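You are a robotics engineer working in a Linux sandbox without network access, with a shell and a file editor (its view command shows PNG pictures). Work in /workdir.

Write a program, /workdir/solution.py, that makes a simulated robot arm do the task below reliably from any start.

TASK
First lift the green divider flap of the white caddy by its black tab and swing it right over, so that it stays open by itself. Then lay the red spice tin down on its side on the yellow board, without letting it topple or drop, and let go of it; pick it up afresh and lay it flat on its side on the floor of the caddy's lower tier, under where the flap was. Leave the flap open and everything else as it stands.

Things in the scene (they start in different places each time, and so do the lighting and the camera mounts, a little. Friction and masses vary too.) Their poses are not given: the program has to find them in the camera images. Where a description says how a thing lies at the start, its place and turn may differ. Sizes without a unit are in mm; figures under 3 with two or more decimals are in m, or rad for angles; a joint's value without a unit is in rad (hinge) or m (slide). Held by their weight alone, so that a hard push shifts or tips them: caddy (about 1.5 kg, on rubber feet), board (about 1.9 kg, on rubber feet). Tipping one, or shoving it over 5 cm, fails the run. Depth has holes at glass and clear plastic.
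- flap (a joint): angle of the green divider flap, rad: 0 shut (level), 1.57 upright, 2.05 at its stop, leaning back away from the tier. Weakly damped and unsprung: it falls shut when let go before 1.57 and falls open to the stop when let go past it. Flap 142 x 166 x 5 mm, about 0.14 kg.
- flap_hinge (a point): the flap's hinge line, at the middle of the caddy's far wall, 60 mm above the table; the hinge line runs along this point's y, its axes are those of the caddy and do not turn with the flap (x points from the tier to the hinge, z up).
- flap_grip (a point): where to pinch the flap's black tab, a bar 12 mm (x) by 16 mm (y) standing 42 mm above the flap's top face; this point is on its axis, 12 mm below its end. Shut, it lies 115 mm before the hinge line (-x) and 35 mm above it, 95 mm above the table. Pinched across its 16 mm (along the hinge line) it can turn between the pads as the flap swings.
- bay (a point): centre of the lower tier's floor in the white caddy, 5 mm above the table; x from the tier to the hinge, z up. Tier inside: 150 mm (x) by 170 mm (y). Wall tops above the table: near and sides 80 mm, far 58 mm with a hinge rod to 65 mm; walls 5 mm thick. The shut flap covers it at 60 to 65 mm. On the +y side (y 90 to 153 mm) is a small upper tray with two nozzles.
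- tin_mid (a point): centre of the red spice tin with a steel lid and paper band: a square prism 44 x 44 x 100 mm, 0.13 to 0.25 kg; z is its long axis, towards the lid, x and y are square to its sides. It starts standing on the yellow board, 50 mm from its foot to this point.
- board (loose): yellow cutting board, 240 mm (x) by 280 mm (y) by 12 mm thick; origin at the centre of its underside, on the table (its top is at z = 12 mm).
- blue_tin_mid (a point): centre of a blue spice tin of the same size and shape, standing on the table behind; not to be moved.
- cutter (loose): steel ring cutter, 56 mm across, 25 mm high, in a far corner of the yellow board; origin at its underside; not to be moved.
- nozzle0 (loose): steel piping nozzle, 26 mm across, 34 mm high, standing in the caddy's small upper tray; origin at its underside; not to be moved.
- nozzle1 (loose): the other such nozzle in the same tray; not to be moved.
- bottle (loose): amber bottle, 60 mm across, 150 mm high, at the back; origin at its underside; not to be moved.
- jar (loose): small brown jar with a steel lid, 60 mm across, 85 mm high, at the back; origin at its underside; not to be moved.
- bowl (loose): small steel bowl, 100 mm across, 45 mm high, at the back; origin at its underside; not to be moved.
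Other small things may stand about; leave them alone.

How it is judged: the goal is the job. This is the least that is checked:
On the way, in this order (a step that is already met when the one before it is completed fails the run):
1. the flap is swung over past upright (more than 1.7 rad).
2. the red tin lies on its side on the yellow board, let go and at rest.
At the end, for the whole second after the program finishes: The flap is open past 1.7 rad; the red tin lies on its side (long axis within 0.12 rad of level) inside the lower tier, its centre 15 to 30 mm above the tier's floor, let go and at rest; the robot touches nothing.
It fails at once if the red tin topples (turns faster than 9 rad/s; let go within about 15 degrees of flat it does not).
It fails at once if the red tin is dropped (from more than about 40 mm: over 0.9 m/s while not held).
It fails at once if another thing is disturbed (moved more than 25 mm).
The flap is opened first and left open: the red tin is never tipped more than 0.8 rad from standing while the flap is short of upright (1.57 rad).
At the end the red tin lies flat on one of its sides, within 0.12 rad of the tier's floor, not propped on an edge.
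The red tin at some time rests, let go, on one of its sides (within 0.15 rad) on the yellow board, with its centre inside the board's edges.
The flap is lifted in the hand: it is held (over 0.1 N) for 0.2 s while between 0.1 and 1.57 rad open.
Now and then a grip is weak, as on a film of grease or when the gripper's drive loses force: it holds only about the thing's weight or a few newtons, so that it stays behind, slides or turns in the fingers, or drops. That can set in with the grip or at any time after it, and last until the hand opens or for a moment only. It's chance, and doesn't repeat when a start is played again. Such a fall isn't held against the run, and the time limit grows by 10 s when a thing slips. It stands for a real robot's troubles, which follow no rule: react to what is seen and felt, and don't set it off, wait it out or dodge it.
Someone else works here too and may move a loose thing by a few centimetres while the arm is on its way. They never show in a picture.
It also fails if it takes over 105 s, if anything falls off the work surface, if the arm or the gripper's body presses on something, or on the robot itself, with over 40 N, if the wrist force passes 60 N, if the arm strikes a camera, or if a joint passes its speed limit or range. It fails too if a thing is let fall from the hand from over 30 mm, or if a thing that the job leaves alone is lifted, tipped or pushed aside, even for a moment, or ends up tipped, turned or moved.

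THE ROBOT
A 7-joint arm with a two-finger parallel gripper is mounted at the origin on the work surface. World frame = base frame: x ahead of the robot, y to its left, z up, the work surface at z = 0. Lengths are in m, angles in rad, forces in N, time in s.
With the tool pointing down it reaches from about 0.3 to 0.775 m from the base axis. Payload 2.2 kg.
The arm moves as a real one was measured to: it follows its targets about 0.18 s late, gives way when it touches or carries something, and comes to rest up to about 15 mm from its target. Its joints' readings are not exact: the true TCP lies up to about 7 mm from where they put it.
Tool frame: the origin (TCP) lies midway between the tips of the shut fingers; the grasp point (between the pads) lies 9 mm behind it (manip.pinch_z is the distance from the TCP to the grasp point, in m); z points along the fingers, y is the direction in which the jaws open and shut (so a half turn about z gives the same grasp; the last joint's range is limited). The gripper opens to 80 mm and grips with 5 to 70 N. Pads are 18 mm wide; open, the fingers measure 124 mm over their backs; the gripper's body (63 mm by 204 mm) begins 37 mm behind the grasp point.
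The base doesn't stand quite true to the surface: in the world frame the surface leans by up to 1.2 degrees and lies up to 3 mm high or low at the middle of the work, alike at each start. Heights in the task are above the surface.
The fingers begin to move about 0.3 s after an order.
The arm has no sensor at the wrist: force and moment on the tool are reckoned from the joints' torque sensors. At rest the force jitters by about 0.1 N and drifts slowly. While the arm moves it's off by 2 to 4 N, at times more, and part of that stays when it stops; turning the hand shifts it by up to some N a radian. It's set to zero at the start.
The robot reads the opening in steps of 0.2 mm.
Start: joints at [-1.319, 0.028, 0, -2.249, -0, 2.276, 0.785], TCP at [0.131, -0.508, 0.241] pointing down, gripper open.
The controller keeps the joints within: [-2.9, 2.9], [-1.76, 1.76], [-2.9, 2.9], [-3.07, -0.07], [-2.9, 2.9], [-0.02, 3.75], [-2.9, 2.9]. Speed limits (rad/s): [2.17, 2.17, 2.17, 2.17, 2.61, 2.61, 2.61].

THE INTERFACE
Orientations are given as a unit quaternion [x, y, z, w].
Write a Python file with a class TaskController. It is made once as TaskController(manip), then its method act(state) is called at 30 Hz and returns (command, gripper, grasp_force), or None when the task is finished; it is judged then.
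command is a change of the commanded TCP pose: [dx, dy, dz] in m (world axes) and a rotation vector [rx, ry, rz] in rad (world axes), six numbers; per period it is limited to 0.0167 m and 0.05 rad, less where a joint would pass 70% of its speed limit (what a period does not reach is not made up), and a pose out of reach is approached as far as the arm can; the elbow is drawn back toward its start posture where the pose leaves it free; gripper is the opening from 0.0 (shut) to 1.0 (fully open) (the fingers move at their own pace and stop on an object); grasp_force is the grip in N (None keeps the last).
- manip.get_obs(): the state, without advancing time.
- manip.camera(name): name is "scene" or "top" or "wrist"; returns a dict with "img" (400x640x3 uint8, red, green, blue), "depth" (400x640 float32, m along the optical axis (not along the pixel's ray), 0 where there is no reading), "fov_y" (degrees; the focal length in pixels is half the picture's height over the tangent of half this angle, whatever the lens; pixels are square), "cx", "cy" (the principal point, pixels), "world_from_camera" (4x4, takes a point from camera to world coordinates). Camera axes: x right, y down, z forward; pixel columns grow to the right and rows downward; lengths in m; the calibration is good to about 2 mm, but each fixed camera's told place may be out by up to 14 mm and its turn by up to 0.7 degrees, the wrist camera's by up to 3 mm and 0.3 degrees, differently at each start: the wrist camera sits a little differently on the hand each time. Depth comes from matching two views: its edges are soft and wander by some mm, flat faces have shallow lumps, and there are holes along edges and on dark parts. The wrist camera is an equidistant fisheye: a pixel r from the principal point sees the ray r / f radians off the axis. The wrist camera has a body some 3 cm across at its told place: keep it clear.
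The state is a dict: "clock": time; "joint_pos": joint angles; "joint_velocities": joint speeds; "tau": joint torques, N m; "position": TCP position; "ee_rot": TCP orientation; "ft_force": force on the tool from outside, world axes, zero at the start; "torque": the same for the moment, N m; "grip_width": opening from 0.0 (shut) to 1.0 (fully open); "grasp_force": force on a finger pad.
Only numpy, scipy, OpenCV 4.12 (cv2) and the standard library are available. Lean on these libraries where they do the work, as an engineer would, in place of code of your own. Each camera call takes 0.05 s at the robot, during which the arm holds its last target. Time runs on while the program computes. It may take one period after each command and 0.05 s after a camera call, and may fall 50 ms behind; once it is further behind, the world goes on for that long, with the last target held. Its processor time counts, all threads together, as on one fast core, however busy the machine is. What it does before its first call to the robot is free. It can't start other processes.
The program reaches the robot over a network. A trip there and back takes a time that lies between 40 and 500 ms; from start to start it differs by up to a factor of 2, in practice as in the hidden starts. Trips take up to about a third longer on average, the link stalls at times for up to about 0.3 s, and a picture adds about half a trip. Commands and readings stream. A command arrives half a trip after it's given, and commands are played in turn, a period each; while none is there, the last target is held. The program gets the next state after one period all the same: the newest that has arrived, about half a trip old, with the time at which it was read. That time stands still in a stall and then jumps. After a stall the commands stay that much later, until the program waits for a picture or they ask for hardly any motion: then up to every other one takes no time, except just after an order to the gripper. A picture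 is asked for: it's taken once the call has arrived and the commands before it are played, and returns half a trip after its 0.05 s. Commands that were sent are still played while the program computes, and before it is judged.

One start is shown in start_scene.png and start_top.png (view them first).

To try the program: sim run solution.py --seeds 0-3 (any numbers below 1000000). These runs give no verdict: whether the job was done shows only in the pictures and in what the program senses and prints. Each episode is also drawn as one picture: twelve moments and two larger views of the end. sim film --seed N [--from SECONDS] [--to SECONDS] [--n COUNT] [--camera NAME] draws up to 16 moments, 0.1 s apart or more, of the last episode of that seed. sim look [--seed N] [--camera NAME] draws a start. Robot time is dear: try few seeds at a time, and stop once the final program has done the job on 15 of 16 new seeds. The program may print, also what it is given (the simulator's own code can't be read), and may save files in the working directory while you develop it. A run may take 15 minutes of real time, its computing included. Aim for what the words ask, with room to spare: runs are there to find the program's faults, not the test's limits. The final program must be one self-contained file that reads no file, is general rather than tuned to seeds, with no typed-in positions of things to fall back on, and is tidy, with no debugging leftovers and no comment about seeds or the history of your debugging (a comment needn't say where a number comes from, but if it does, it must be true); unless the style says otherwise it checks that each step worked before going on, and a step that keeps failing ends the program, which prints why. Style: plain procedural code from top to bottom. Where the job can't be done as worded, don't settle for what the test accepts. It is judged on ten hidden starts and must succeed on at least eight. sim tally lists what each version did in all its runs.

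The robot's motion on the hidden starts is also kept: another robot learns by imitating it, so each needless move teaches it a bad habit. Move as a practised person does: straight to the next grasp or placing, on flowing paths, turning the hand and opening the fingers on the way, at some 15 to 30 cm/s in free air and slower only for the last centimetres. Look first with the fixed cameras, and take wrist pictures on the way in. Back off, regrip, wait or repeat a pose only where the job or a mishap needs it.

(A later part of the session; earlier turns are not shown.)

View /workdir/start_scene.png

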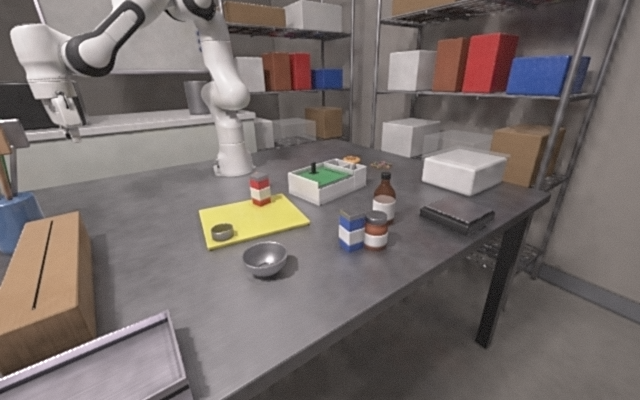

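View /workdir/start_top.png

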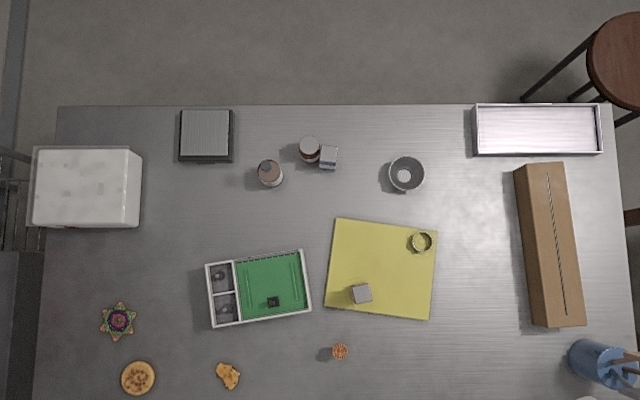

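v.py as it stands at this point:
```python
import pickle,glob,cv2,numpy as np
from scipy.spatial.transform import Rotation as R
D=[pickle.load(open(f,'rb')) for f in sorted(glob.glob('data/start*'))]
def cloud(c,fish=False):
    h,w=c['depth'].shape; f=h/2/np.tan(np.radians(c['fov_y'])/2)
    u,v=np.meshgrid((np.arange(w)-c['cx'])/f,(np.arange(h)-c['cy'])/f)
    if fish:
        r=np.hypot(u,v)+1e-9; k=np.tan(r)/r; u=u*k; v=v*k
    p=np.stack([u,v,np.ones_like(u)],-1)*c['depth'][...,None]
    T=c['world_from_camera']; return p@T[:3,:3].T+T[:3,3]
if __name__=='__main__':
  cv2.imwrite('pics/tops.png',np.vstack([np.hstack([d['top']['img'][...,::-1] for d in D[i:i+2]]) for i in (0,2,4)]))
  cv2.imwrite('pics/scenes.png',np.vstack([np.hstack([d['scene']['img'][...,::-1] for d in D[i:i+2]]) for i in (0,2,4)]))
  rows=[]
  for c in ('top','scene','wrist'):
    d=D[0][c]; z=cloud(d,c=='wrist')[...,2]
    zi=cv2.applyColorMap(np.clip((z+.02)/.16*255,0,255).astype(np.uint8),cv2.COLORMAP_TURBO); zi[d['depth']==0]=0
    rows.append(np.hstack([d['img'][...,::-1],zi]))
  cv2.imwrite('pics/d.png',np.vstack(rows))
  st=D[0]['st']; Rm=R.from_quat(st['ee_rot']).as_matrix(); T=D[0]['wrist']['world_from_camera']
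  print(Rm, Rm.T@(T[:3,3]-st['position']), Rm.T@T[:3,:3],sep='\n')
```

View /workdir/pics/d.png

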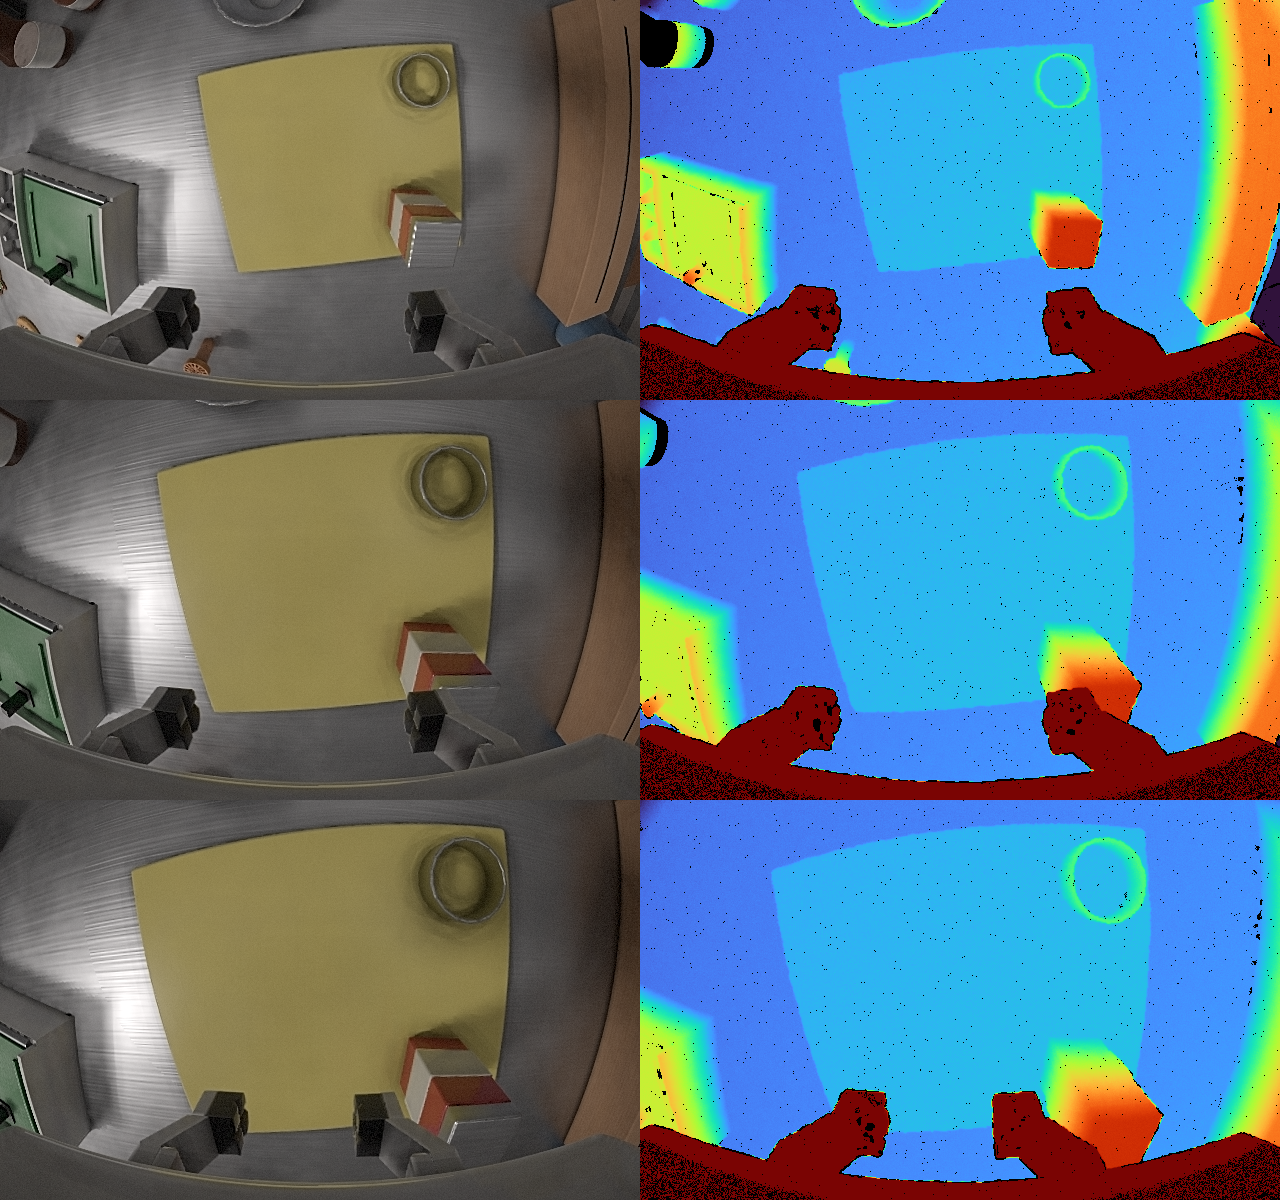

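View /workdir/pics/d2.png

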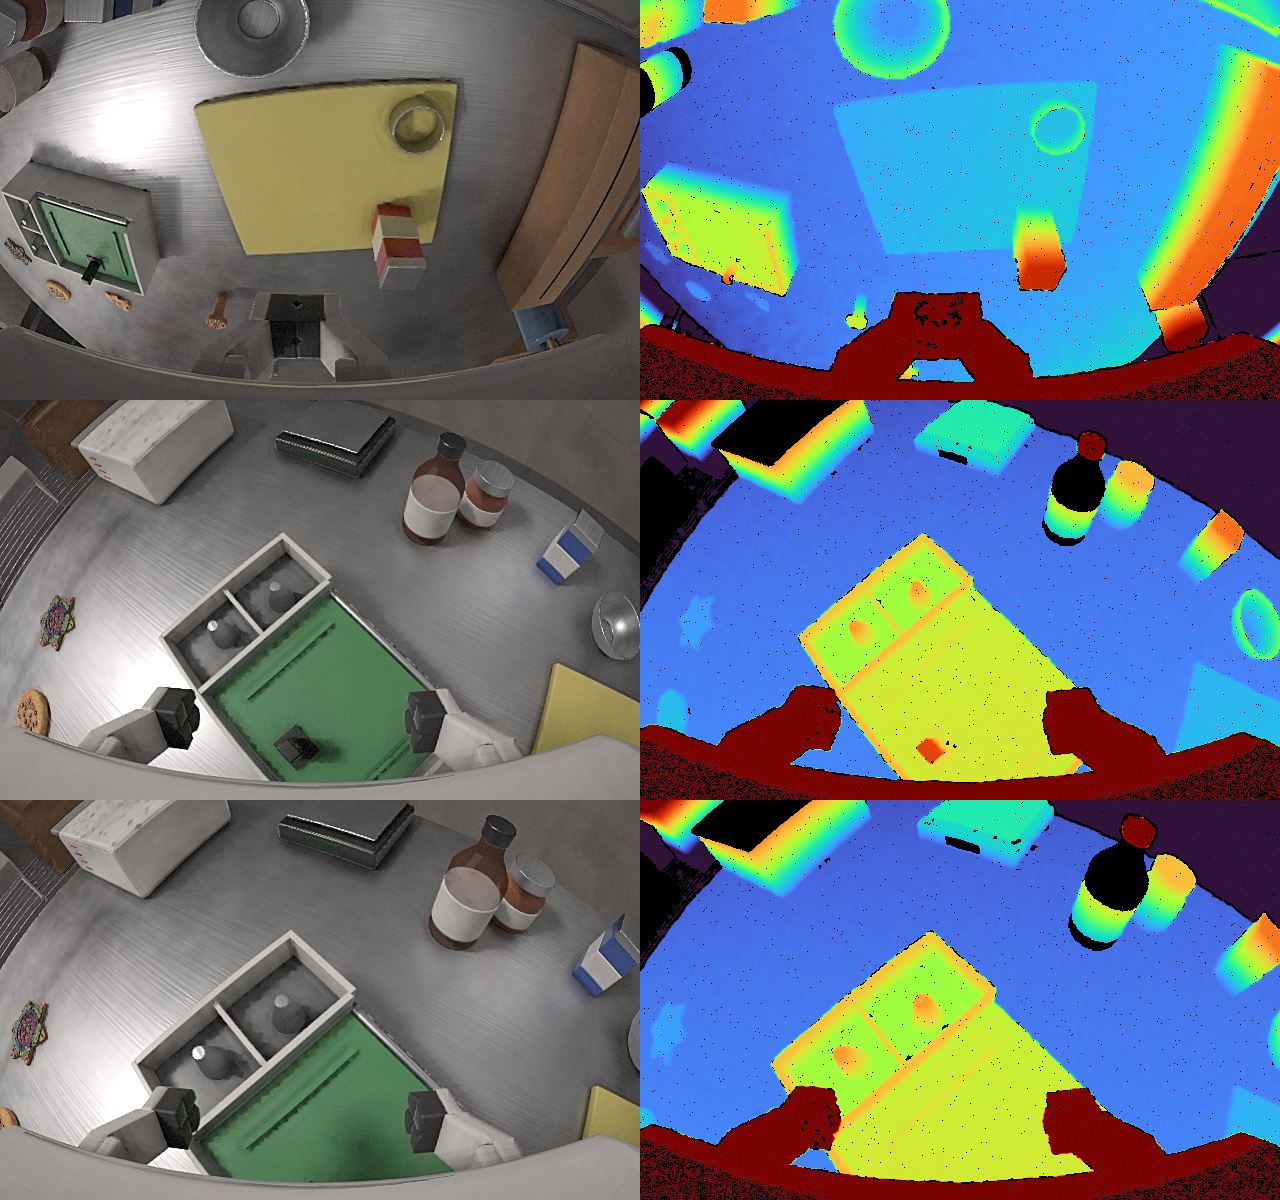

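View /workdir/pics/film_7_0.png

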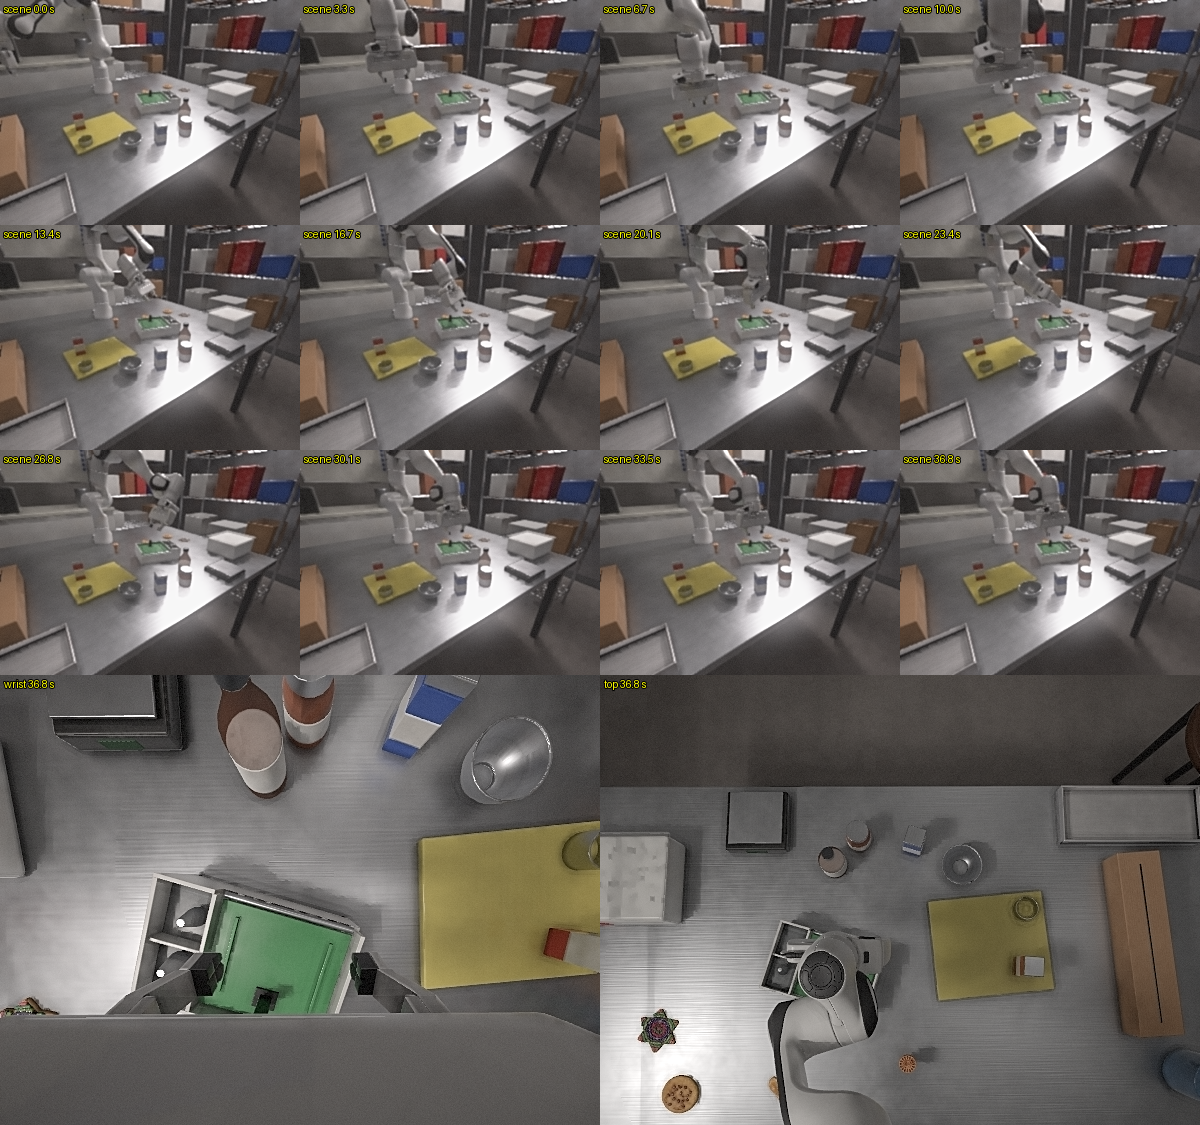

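```bash
cd /workdir; cat > t3.py <<'E'
from v import *
np.set_printoptions(precision=3,suppress=True,linewidth=200)
log,pics=pickle.load(open('data/p2.pkl','rb'))
DH=[(0,.333,0),(0,0,-1),(0,.316,1),(.0825,0,1),(-.0825,.384,-1),(0,0,1),(.088,0,1)]
def frames(q,L=.107+.1122):
    T=np.eye(4);F=[]
    for (a,d,k),t in zip(DH,q):
        ca,sa=(1,0) if k==0 else (0,k); c,s=np.cos(t),np.sin(t)
        T=T@np.array([[c,-s,0,a],[s*ca,c*ca,-sa,-sa*d],[s*sa,c*sa,ca,ca*d],[0,0,0,1]]);F.append(T)
    E=np.eye(4);E[:3,:3]=R.from_euler('z',-np.pi/4).as_matrix();E[2,3]=L
    return F,T@E
e=[np.r_[frames(st['joint_pos'])[1][:3,3]-st['position'],(R.from_matrix(frames(st['joint_pos'])[1][:3,:3])*R.from_quat(st['ee_rot']).inv()).as_rotvec()] for st,*_ in log]
print('fk err mm',np.abs(e).max(0)*1000)
Q=np.array([l[0]['joint_pos'] for l in log]);q0=Q[0]
V=np.array([2.17]*4+[2.61]*3)*.7/30
def sim(k,W,lam=1e-4):
    q=q0.copy();out=[];p=log[0][0]['position'];r=R.from_quat(log[0][0]['ee_rot'])
    for st,pn,qn,g in log:
        rn=R.from_quat(qn);c=np.r_[pn-p,(rn*r.inv()).as_rotvec()];p,r=pn,rn
        F,T=frames(q);J=np.array([np.r_[np.cross(f[:3,2],T[:3,3]-f[:3,3]),f[:3,2]] for f in F]).T
        Ji=J.T@np.linalg.inv(J@J.T+lam*np.eye(6));dq=Ji@c+(np.eye(7)-np.linalg.pinv(J)@J)@(k*W*(q0-q))
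        dq/=max(1,np.abs(dq/V).max());q=q+dq;out.append(q)
    return np.array(out)
for W in ([1]*7,[0,1,1,1,1,1,1],[0,1,1,1,1,1,0],[0,0,1,0,0,0,0],[0,1,1,1,0,0,0]):
  for k in (.01,.02,.03,.05):
    o=sim(k,np.array(W),1e-6); print(W,k,np.sqrt(((o[:-9]-Q[9:])**2).mean(0)),np.sqrt(((o[:200]-Q[9:209])**2).mean(0))[2].round(3),o[-1])
print(Q[-1])
E
python3 t3.py
```

```text
fk err mm [0.    0.    0.    0.001 0.001 0.001]
[1, 1, 1, 1, 1, 1, 1] 0.01 [0.503 0.102 0.52  0.226 0.524 0.207 0.547] 0.242 [-0.38   0.161  0.615 -2.404 -1.205  2.722  2.22 ]
[1, 1, 1, 1, 1, 1, 1] 0.02 [0.567 0.108 0.581 0.22  0.433 0.172 0.457] 0.242 [-0.395  0.13   0.622 -2.415 -1.009  2.718  2.026]
[1, 1, 1, 1, 1, 1, 1] 0.03 [0.608 0.121 0.619 0.217 0.363 0.145 0.384] 0.242 [-0.426  0.101  0.648 -2.421 -0.855  2.698  1.87 ]
[1, 1, 1, 1, 1, 1, 1] 0.05 [1.611 0.688 1.492 0.224 0.358 0.431 0.296] 0.242 [-1.795 -0.65   1.852 -2.043  0.583  1.995  0.641]
[0, 1, 1, 1, 1, 1, 1] 0.01 [0.134 0.084 0.126 0.192 0.306 0.15  0.347] 0.104 [ 0.483  0.147 -0.245 -2.399 -0.698  2.79   1.763]
[0, 1, 1, 1, 1, 1, 1] 0.02 [0.136 0.076 0.122 0.169 0.206 0.103 0.256] 0.032 [ 0.451  0.148 -0.209 -2.363 -0.475  2.702  1.545]
[0, 1, 1, 1, 1, 1, 1] 0.03 [0.158 0.073 0.148 0.158 0.163 0.096 0.22 ] 0.022 [ 0.429  0.154 -0.188 -2.327 -0.369  2.628  1.442]
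[0, 1, 1, 1, 1, 1, 1] 0.05 [0.21  0.071 0.205 0.151 0.139 0.129 0.195] 0.066 [ 0.393  0.169 -0.158 -2.265 -0.266  2.516  1.338]
[0, 1, 1, 1, 1, 1, 0] 0.01 [0.099 0.091 0.099 0.206 0.391 0.186 0.428] 0.088 [ 0.394  0.148 -0.16  -2.404 -0.898  2.813  1.955]
[0, 1, 1, 1, 1, 1, 0] 0.02 [0.076 0.084 0.055 0.189 0.298 0.145 0.341] 0.007 [ 0.366  0.145 -0.127 -2.392 -0.702  2.772  1.76 ]
[0, 1, 1, 1, 1, 1, 0] 0.03 [0.082 0.081 0.062 0.181 0.261 0.128 0.308] 0.045 [ 0.357  0.145 -0.116 -2.381 -0.62   2.744  1.683]
[0, 1, 1, 1, 1, 1, 0] 0.05 [0.11  0.078 0.098 0.174 0.229 0.114 0.28 ] 0.098 [ 0.349  0.147 -0.108 -2.366 -0.544  2.71   1.612]
[0, 0, 1, 0, 0, 0, 0] 0.01 [0.394 0.464 0.607 0.53  1.919 1.485 2.042] 0.104 [ 0.24   0.538  0.068 -1.616  2.931  3.976 -1.964]
[0, 0, 1, 0, 0, 0, 0] 0.02 [0.095 0.096 0.107 0.215 0.459 0.209 0.493] 0.022 [ 0.258  0.15  -0.022 -2.4   -1.058  2.808  2.105]
[0, 0, 1, 0, 0, 0, 0] 0.03 [0.088 0.094 0.094 0.21  0.427 0.195 0.461] 0.032 [ 0.242  0.148 -0.007 -2.4   -0.989  2.802  2.035]
[0, 0, 1, 0, 0, 0, 0] 0.05 [0.099 0.092 0.102 0.206 0.405 0.186 0.44 ] 0.09 [ 0.235  0.147 -0.001 -2.399 -0.941  2.797  1.989]
[0, 1, 1, 1, 0, 0, 0] 0.01 [0.148 0.103 0.172 0.228 0.541 0.241 0.575] 0.099 [ 0.301  0.151 -0.058 -2.397 -1.221  2.809  2.276]
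[0, 1, 1, 1, 0, 0, 0] 0.02 [0.092 0.095 0.1   0.213 0.447 0.204 0.48 ] 0.016 [ 0.254  0.149 -0.019 -2.399 -1.031  2.806  2.078]
[0, 1, 1, 1, 0, 0, 0] 0.03 [0.089 0.093 0.092 0.209 0.42  0.193 0.454] 0.036 [ 0.239  0.148 -0.003 -2.398 -0.976  2.8    2.022]
[0, 1, 1, 1, 0, 0, 0] 0.05 [0.101 0.092 0.103 0.206 0.405 0.186 0.44 ] 0.093 [ 0.232  0.148  0.003 -2.398 -0.942  2.795  1.989]
[ 0.289  0.17  -0.061 -2.317 -0.096  2.696  1.098]
```

```bash
cd /workdir; cat > t4.py <<'E'
from v import *
np.set_printoptions(precision=4,suppress=True,linewidth=200)
print(np.__version__)
log,pics=pickle.load(open('data/p2.pkl','rb'))
ims=[]
for k,(n,c,st) in enumerate(pics):
    P=cloud(c,n=='wrist'); hsv=cv2.cvtColor(c['img'],cv2.COLOR_RGB2HSV); ok=c['depth']>0
    yel=(hsv[...,0]>17)&(hsv[...,0]<40)&(hsv[...,1]>70)
    m=ok&(abs(P[...,2])<.04)&(P[...,0]>.1)&(P[...,0]<.9)&(abs(P[...,1])<.6)&~yel&(c['depth']<(2 if n=='top' else .5))
    q=P[m]; kk=np.ones(len(q),bool); A=np.c_[q[:,0]-.55,q[:,1],np.ones(len(q))]
    for t in (.01,.006,.004,.003,.003):
        co=np.linalg.lstsq(A[kk],q[kk,2],rcond=None)[0]; kk=abs(A@co-q[:,2])<t
    h=P[...,2]-(P[...,:2]-[.55,0])@co[:2]-co[2]
    t=ok&(h>.105)&(h<.118)&(np.hypot(P[...,0]-.5,P[...,1]+.28)<.06)
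    print(k,n,co,(A@co-q[:,2])[kk].std().round(4),t.sum(),cv2.minAreaRect(P[t][:,:2].astype(np.float32)) if t.sum()>10 else '',np.median(h[t]) if t.sum() else '')
    red=ok&(h>.02)&(h<.1)&(np.hypot(P[...,0]-.5,P[...,1]+.28)<.05)&(hsv[...,1]>80)
    if red.sum(): print('   red',np.percentile(hsv[red],[5,50,95],axis=0).T.tolist())
    if k in(6,7,10,11):
        g=ok&(h>.045)&(h<.115)&(np.hypot(P[...,0]-.49,P[...,1]-.19)<.17)
        w=g&(h>.073)&(h<.085); r=cv2.minAreaRect(P[w][:,:2].astype(np.float32)); print('   caddy',r)
        a=np.radians((r[2]+45)%90-45); xy=(P[g][:,:2]-r[0])@np.array([[np.cos(a),-np.sin(a)],[np.sin(a),np.cos(a)]])
        im=np.zeros((560,400,3),np.uint8); ij=np.clip((xy*2000+[200,280]).astype(int),0,[399,559]); o=np.argsort(h[g])
        col=cv2.applyColorMap(((h[g]-.045)/.07*255).astype(np.uint8)[:,None],cv2.COLORMAP_TURBO)[:,0]
        for i in o: cv2.circle(im,tuple(map(int,ij[i])),1,col[i].tolist(),-1)
        ims.append(im)
        tb=h[g]>.1; print('   tab',xy[tb].mean(0),np.median(h[g][tb]),tb.sum(),'wall',np.median(h[w]),np.percentile(h[w],90))
        gr=((hsv[...,0]>45)&(hsv[...,0]<85)&(hsv[...,1]>60))[g]; print('   green',np.percentile(xy[gr],[.2,99.8],axis=0).T,np.median(h[g][gr]))
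cv2.imwrite('pics/d.png',np.hstack(ims))
# hand points in tool frame
for k in (1,5):
  n,c,st=pics[k]; P=cloud(c,True); T=np.eye(4);T[:3,:3]=R.from_quat(st['ee_rot']).as_matrix();T[:3,3]=st['position']
  Q=(P[c['depth']>0]-T[:3,3])@T[:3,:3]; Q=Q[Q[:,2]<.02]
  for z in np.arange(-.09,.01,.005):
    s=Q[(Q[:,2]>z)&(Q[:,2]<z+.005)]
    if len(s)>20: print('%.3f'%z,len(s),np.percentile(s[:,0],[2,50,98]),np.percentile(abs(s[:,1]),[2,98]))
E
python3 t4.py
```

View /workdir/pics/d.png

```text
2.3.5
0 top [-0.0213  0.0036  0.0078] 0.0016 252 ((0.5047779083251953, -0.28492191433906555), (0.04126604646444321, 0.03886028006672859), 87.5824203491211) 0.11199735931429652
   red [[14.0, 18.0, 24.0], [83.0, 106.0, 134.6], [82.4, 108.0, 134.8]]
1 wrist [-0.025  -0.0145 -0.004 ] 0.0007 447 ((0.49124956130981445, -0.29143422842025757), (0.050143737345933914, 0.051611755043268204), 2.373661756515503) 0.11181776791143086
   red [[0.0, 2.0, 17.0], [91.0, 142.0, 193.39999999999986], [69.0, 97.0, 128.0]]
2 wrist [-0.01   -0.0145  0.0041] 0.0008 2344 ((0.49695390462875366, -0.29876384139060974), (0.04596289247274399, 0.04637017846107483), 85.27704620361328) 0.11233707216104927
   red [[10.0, 13.0, 19.0], [87.0, 150.0, 181.0], [73.0, 106.0, 142.0]]
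3 wrist [-0.0094 -0.0131  0.0044] 0.0007 1589 ((0.4843285083770752, -0.292570024728775), (0.06028813496232033, 0.07636980712413788), 88.66876220703125) 0.11215646215201956
   red [[2.0, 10.0, 21.0], [87.0, 162.0, 195.0], [62.0, 85.0, 128.0]]
4 wrist [-0.0092 -0.0122  0.0047] 0.0007 3291 ((0.509874165058136, -0.2760670483112335), (0.10584544390439987, 0.045732203871011734), 75.83629608154297) 0.11225603805097974
   red [[1.0, 8.0, 23.0], [88.0, 162.0, 196.0], [60.0, 81.0, 124.0]]
5 wrist [-0.0098 -0.0232  0.0028] 0.0008 1039 ((0.4927959442138672, -0.29980289936065674), (0.046564824879169464, 0.054407961666584015), 83.85023498535156) 0.11221801924836929
   red [[1.0, 8.0, 22.0], [83.0, 161.0, 199.3499999999999], [72.0, 89.0, 141.0]]
6 wrist [-0.0146 -0.0101  0.0067] 0.0008 0  
   caddy ((0.5145764350891113, 0.20889578759670258), (0.22835582494735718, 0.24845290184020996), 31.960838317871094)
   tab [-0.0867 -0.0141] 0.10715870145658488 402 wall 0.07908621803489756 0.0809439855075049
   green [[-0.1154  0.0433]
 [-0.1127  0.0628]] 0.06542472860773965
7 wrist [-0.0182 -0.0098  0.0063] 0.0007 0  
   caddy ((0.489346444606781, 0.20973056554794312), (0.2083481103181839, 0.18948380649089813), 69.331787109375)
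   tab [ 0.0125 -0.0348] 0.10759179937495016 93 wall 0.07930096513347597 0.0810087128487609
   green [[-0.0569  0.0875]
 [-0.1014  0.023 ]] 0.06544176640901649
8 wrist [-0.0031 -0.0129  0.0089] 0.0008 0  
   red [[4.0, 5.0, 12.0], [100.1, 166.0, 177.45], [119.55, 152.0, 164.0]]
9 wrist [-0.0202 -0.0199  0.0032] 0.0008 0  
10 wrist [-0.0003 -0.0068  0.0104] 0.0008 249 ((0.5070264339447021, -0.30165374279022217), (0.06446182727813721, 0.04389670491218567), 86.48310089111328) 0.11121614201387747
   red [[1.0, 3.0, 9.0], [103.25, 153.0, 179.0], [119.25, 141.0, 153.75]]
   caddy ((0.48413193225860596, 0.12929117679595947), (0.15915580093860626, 0.1590743064880371), 73.93443298339844)
   tab [-0.0363  0.0222] 0.10655074939509965 560 wall 0.07821941817501384 0.08057987726461764
   green [[-0.069   0.0745]
 [-0.0618  0.0837]] 0.06542532825490802
11 wrist [-0.0021 -0.0005  0.0076] 0.0007 0  
   red [[4.0, 6.0, 20.0], [89.0, 177.0, 198.0], [70.2, 93.0, 115.0]]
   caddy ((0.4901769757270813, 0.16850119829177856), (0.2854418456554413, 0.16489316523075104), 73.52880859375)
   tab [-0.0088 -0.0064] 0.10389378928658441 93 wall 0.07889134774276427 0.08099652609150207
   green [[-0.073   0.0714]
 [-0.1033  0.0622]] 0.0654131355940343
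-0.070 133 [-0.0121 -0.008  -0.0055] [0.0897 0.1216]
-0.065 1938 [-0.0058  0.004   0.0088] [0.0508 0.1137]
-0.060 6901 [0.0083 0.0149 0.0166] [0.01   0.0976]
-0.055 8418 [0.0137 0.0149 0.0162] [0.0012 0.0878]
-0.050 1330 [0.0089 0.0136 0.0147] [0.0016 0.0925]
-0.045 1039 [0.0031 0.0075 0.009 ] [0.0039 0.089 ]
-0.040 1103 [-0.0021  0.0074  0.0088] [0.0324 0.0877]
-0.035 1103 [-0.0087  0.0048  0.0082] [0.0427 0.0859]
-0.030 2344 [-0.0115  0.0047  0.1077] [0.0485 0.0917]
-0.025 2444 [-0.0115  0.0061  0.1169] [0.0458 0.1002]
-0.020 2651 [-0.0123  0.0006  0.1063] [0.0372 0.0733]
-0.015 996 [-0.0194  0.0057  0.0166] [0.0373 0.0763]
-0.010 1045 [-0.0194  0.0053  0.0071] [0.037  0.0803]
-0.005 265 [-0.031  -0.0028  0.0065] [0.0372 0.0907]
0.000 100 [-0.0438 -0.003   0.0028] [0.0396 0.1096]
0.005 63 [-0.0534 -0.0104 -0.001 ] [0.0416 0.0837]
-0.070 399 [-0.0118 -0.0051 -0.0012] [0.0763 0.1202]
-0.065 3424 [-0.0017  0.0077  0.013 ] [0.0344 0.1088]
-0.060 8011 [0.0118 0.0144 0.0158] [0.0029 0.0911]
-0.055 6438 [0.0124 0.0138 0.015 ] [0.0011 0.0875]
-0.050 625 [0.0056 0.0084 0.0122] [0.004  0.1014]
-0.045 1670 [0.0014 0.0068 0.008 ] [0.009  0.0826]
-0.040 1125 [-0.0051  0.0067  0.0079] [0.0094 0.069 ]
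-0.035 1075 [-0.01    0.006   0.0073] [0.0107 0.0343]
-0.030 1406 [-0.0139  0.0027  0.0068] [0.0081 0.0282]
-0.025 2218 [-0.0136 -0.0003  0.0062] [0.0004 0.0191]
-0.020 1465 [-0.0183  0.0041  0.0062] [0.0002 0.0251]
-0.015 719 [-0.0209  0.0052  0.0062] [0.0003 0.0175]
-0.010 509 [-0.0313  0.005   0.0059] [0.0003 0.0314]
-0.005 72 [-0.0487  0.0015  0.0038] [0.0003 0.1209]
0.000 46 [-0.0573 -0.0027  0.0006] [0.0055 0.0743]
```

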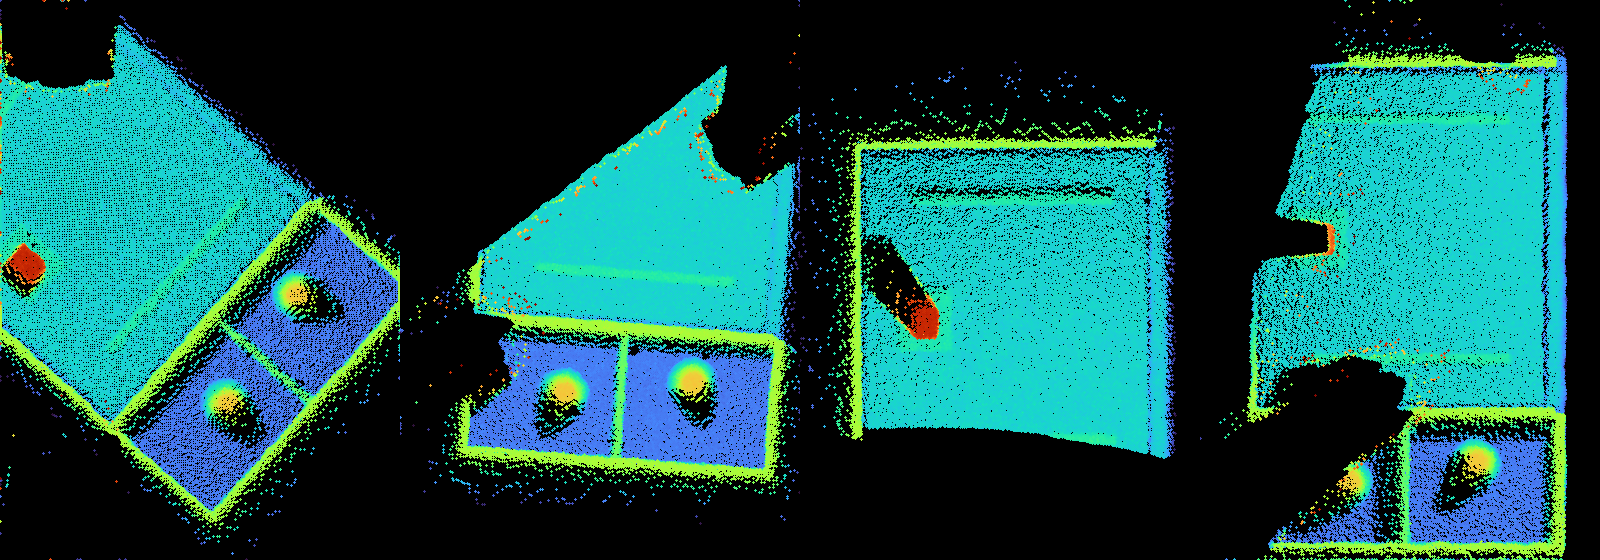

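```bash
cd /workdir; cat > t5.py <<'E'
from v import *
np.set_printoptions(precision=1,suppress=True,linewidth=200)
ims=[]
for d in D:
  c,st=d['wrist'],d['st']; P=cloud(c,True); Rm=R.from_quat(st['ee_rot']).as_matrix()
  Q=(P-st['position'])@Rm*1000; near=((c['depth']>0)&(c['depth']<.135))
  er=cv2.erode(near.astype(np.uint8),np.ones((5,5)))>0
  f=er&(Q[...,2]>-18)&(abs(Q[...,1])<60)&(Q[...,0]>0)
  out=[]
  for sg in(1,-1):
    s=Q[f&(Q[...,1]*sg>0)]; out+=[np.percentile(s[:,0],70),np.percentile(s[:,1]*sg,3),np.percentile(s[:,2],98)]
  print(np.array(out))
  im=np.zeros((400,1000,3),np.uint8); s=Q[near&(Q[...,2]>-65)]
  for p in s:
    cv2.circle(im,(int(p[0]*5+200),int(p[2]*5+340)),1,(0,255,0) if p[1]>0 else (255,0,255),-1) if 35<abs(p[1])<60 else 0
    cv2.circle(im,(int(p[1]*4+650),int(p[2]*5+340)),1,(0,255,255),-1) if p[0]>0 else 0
  cv2.line(im,(0,340),(1000,340),(255,255,255));cv2.line(im,(200,0),(200,400),(255,255,255));cv2.line(im,(650,0),(650,400),(255,255,255))
  ims.append(im)
cv2.imwrite('pics/d.png',cv2.resize(np.vstack([np.hstack(ims[i:i+2]) for i in(0,2,4)]),None,fx=.75,fy=.75,interpolation=cv2.INTER_AREA))
E
python3 t5.py
```

View /workdir/pics/d.png

```text
[ 7.9 41.6 -5.5  7.8 38.2 -5.2]
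[ 6.7 39.3 -5.3  6.6 40.2 -4.7]
[ 5.5 41.6 -5.1  5.4 38.1 -4. ]
[ 6.1 42.5 -5.5  6.2 36.9 -6. ]
[ 8.1 41.5 -2.3  7.9 38.1 -2.3]
[ 9.3 42.3 -3.1  9.3 37.8 -3.3]
```

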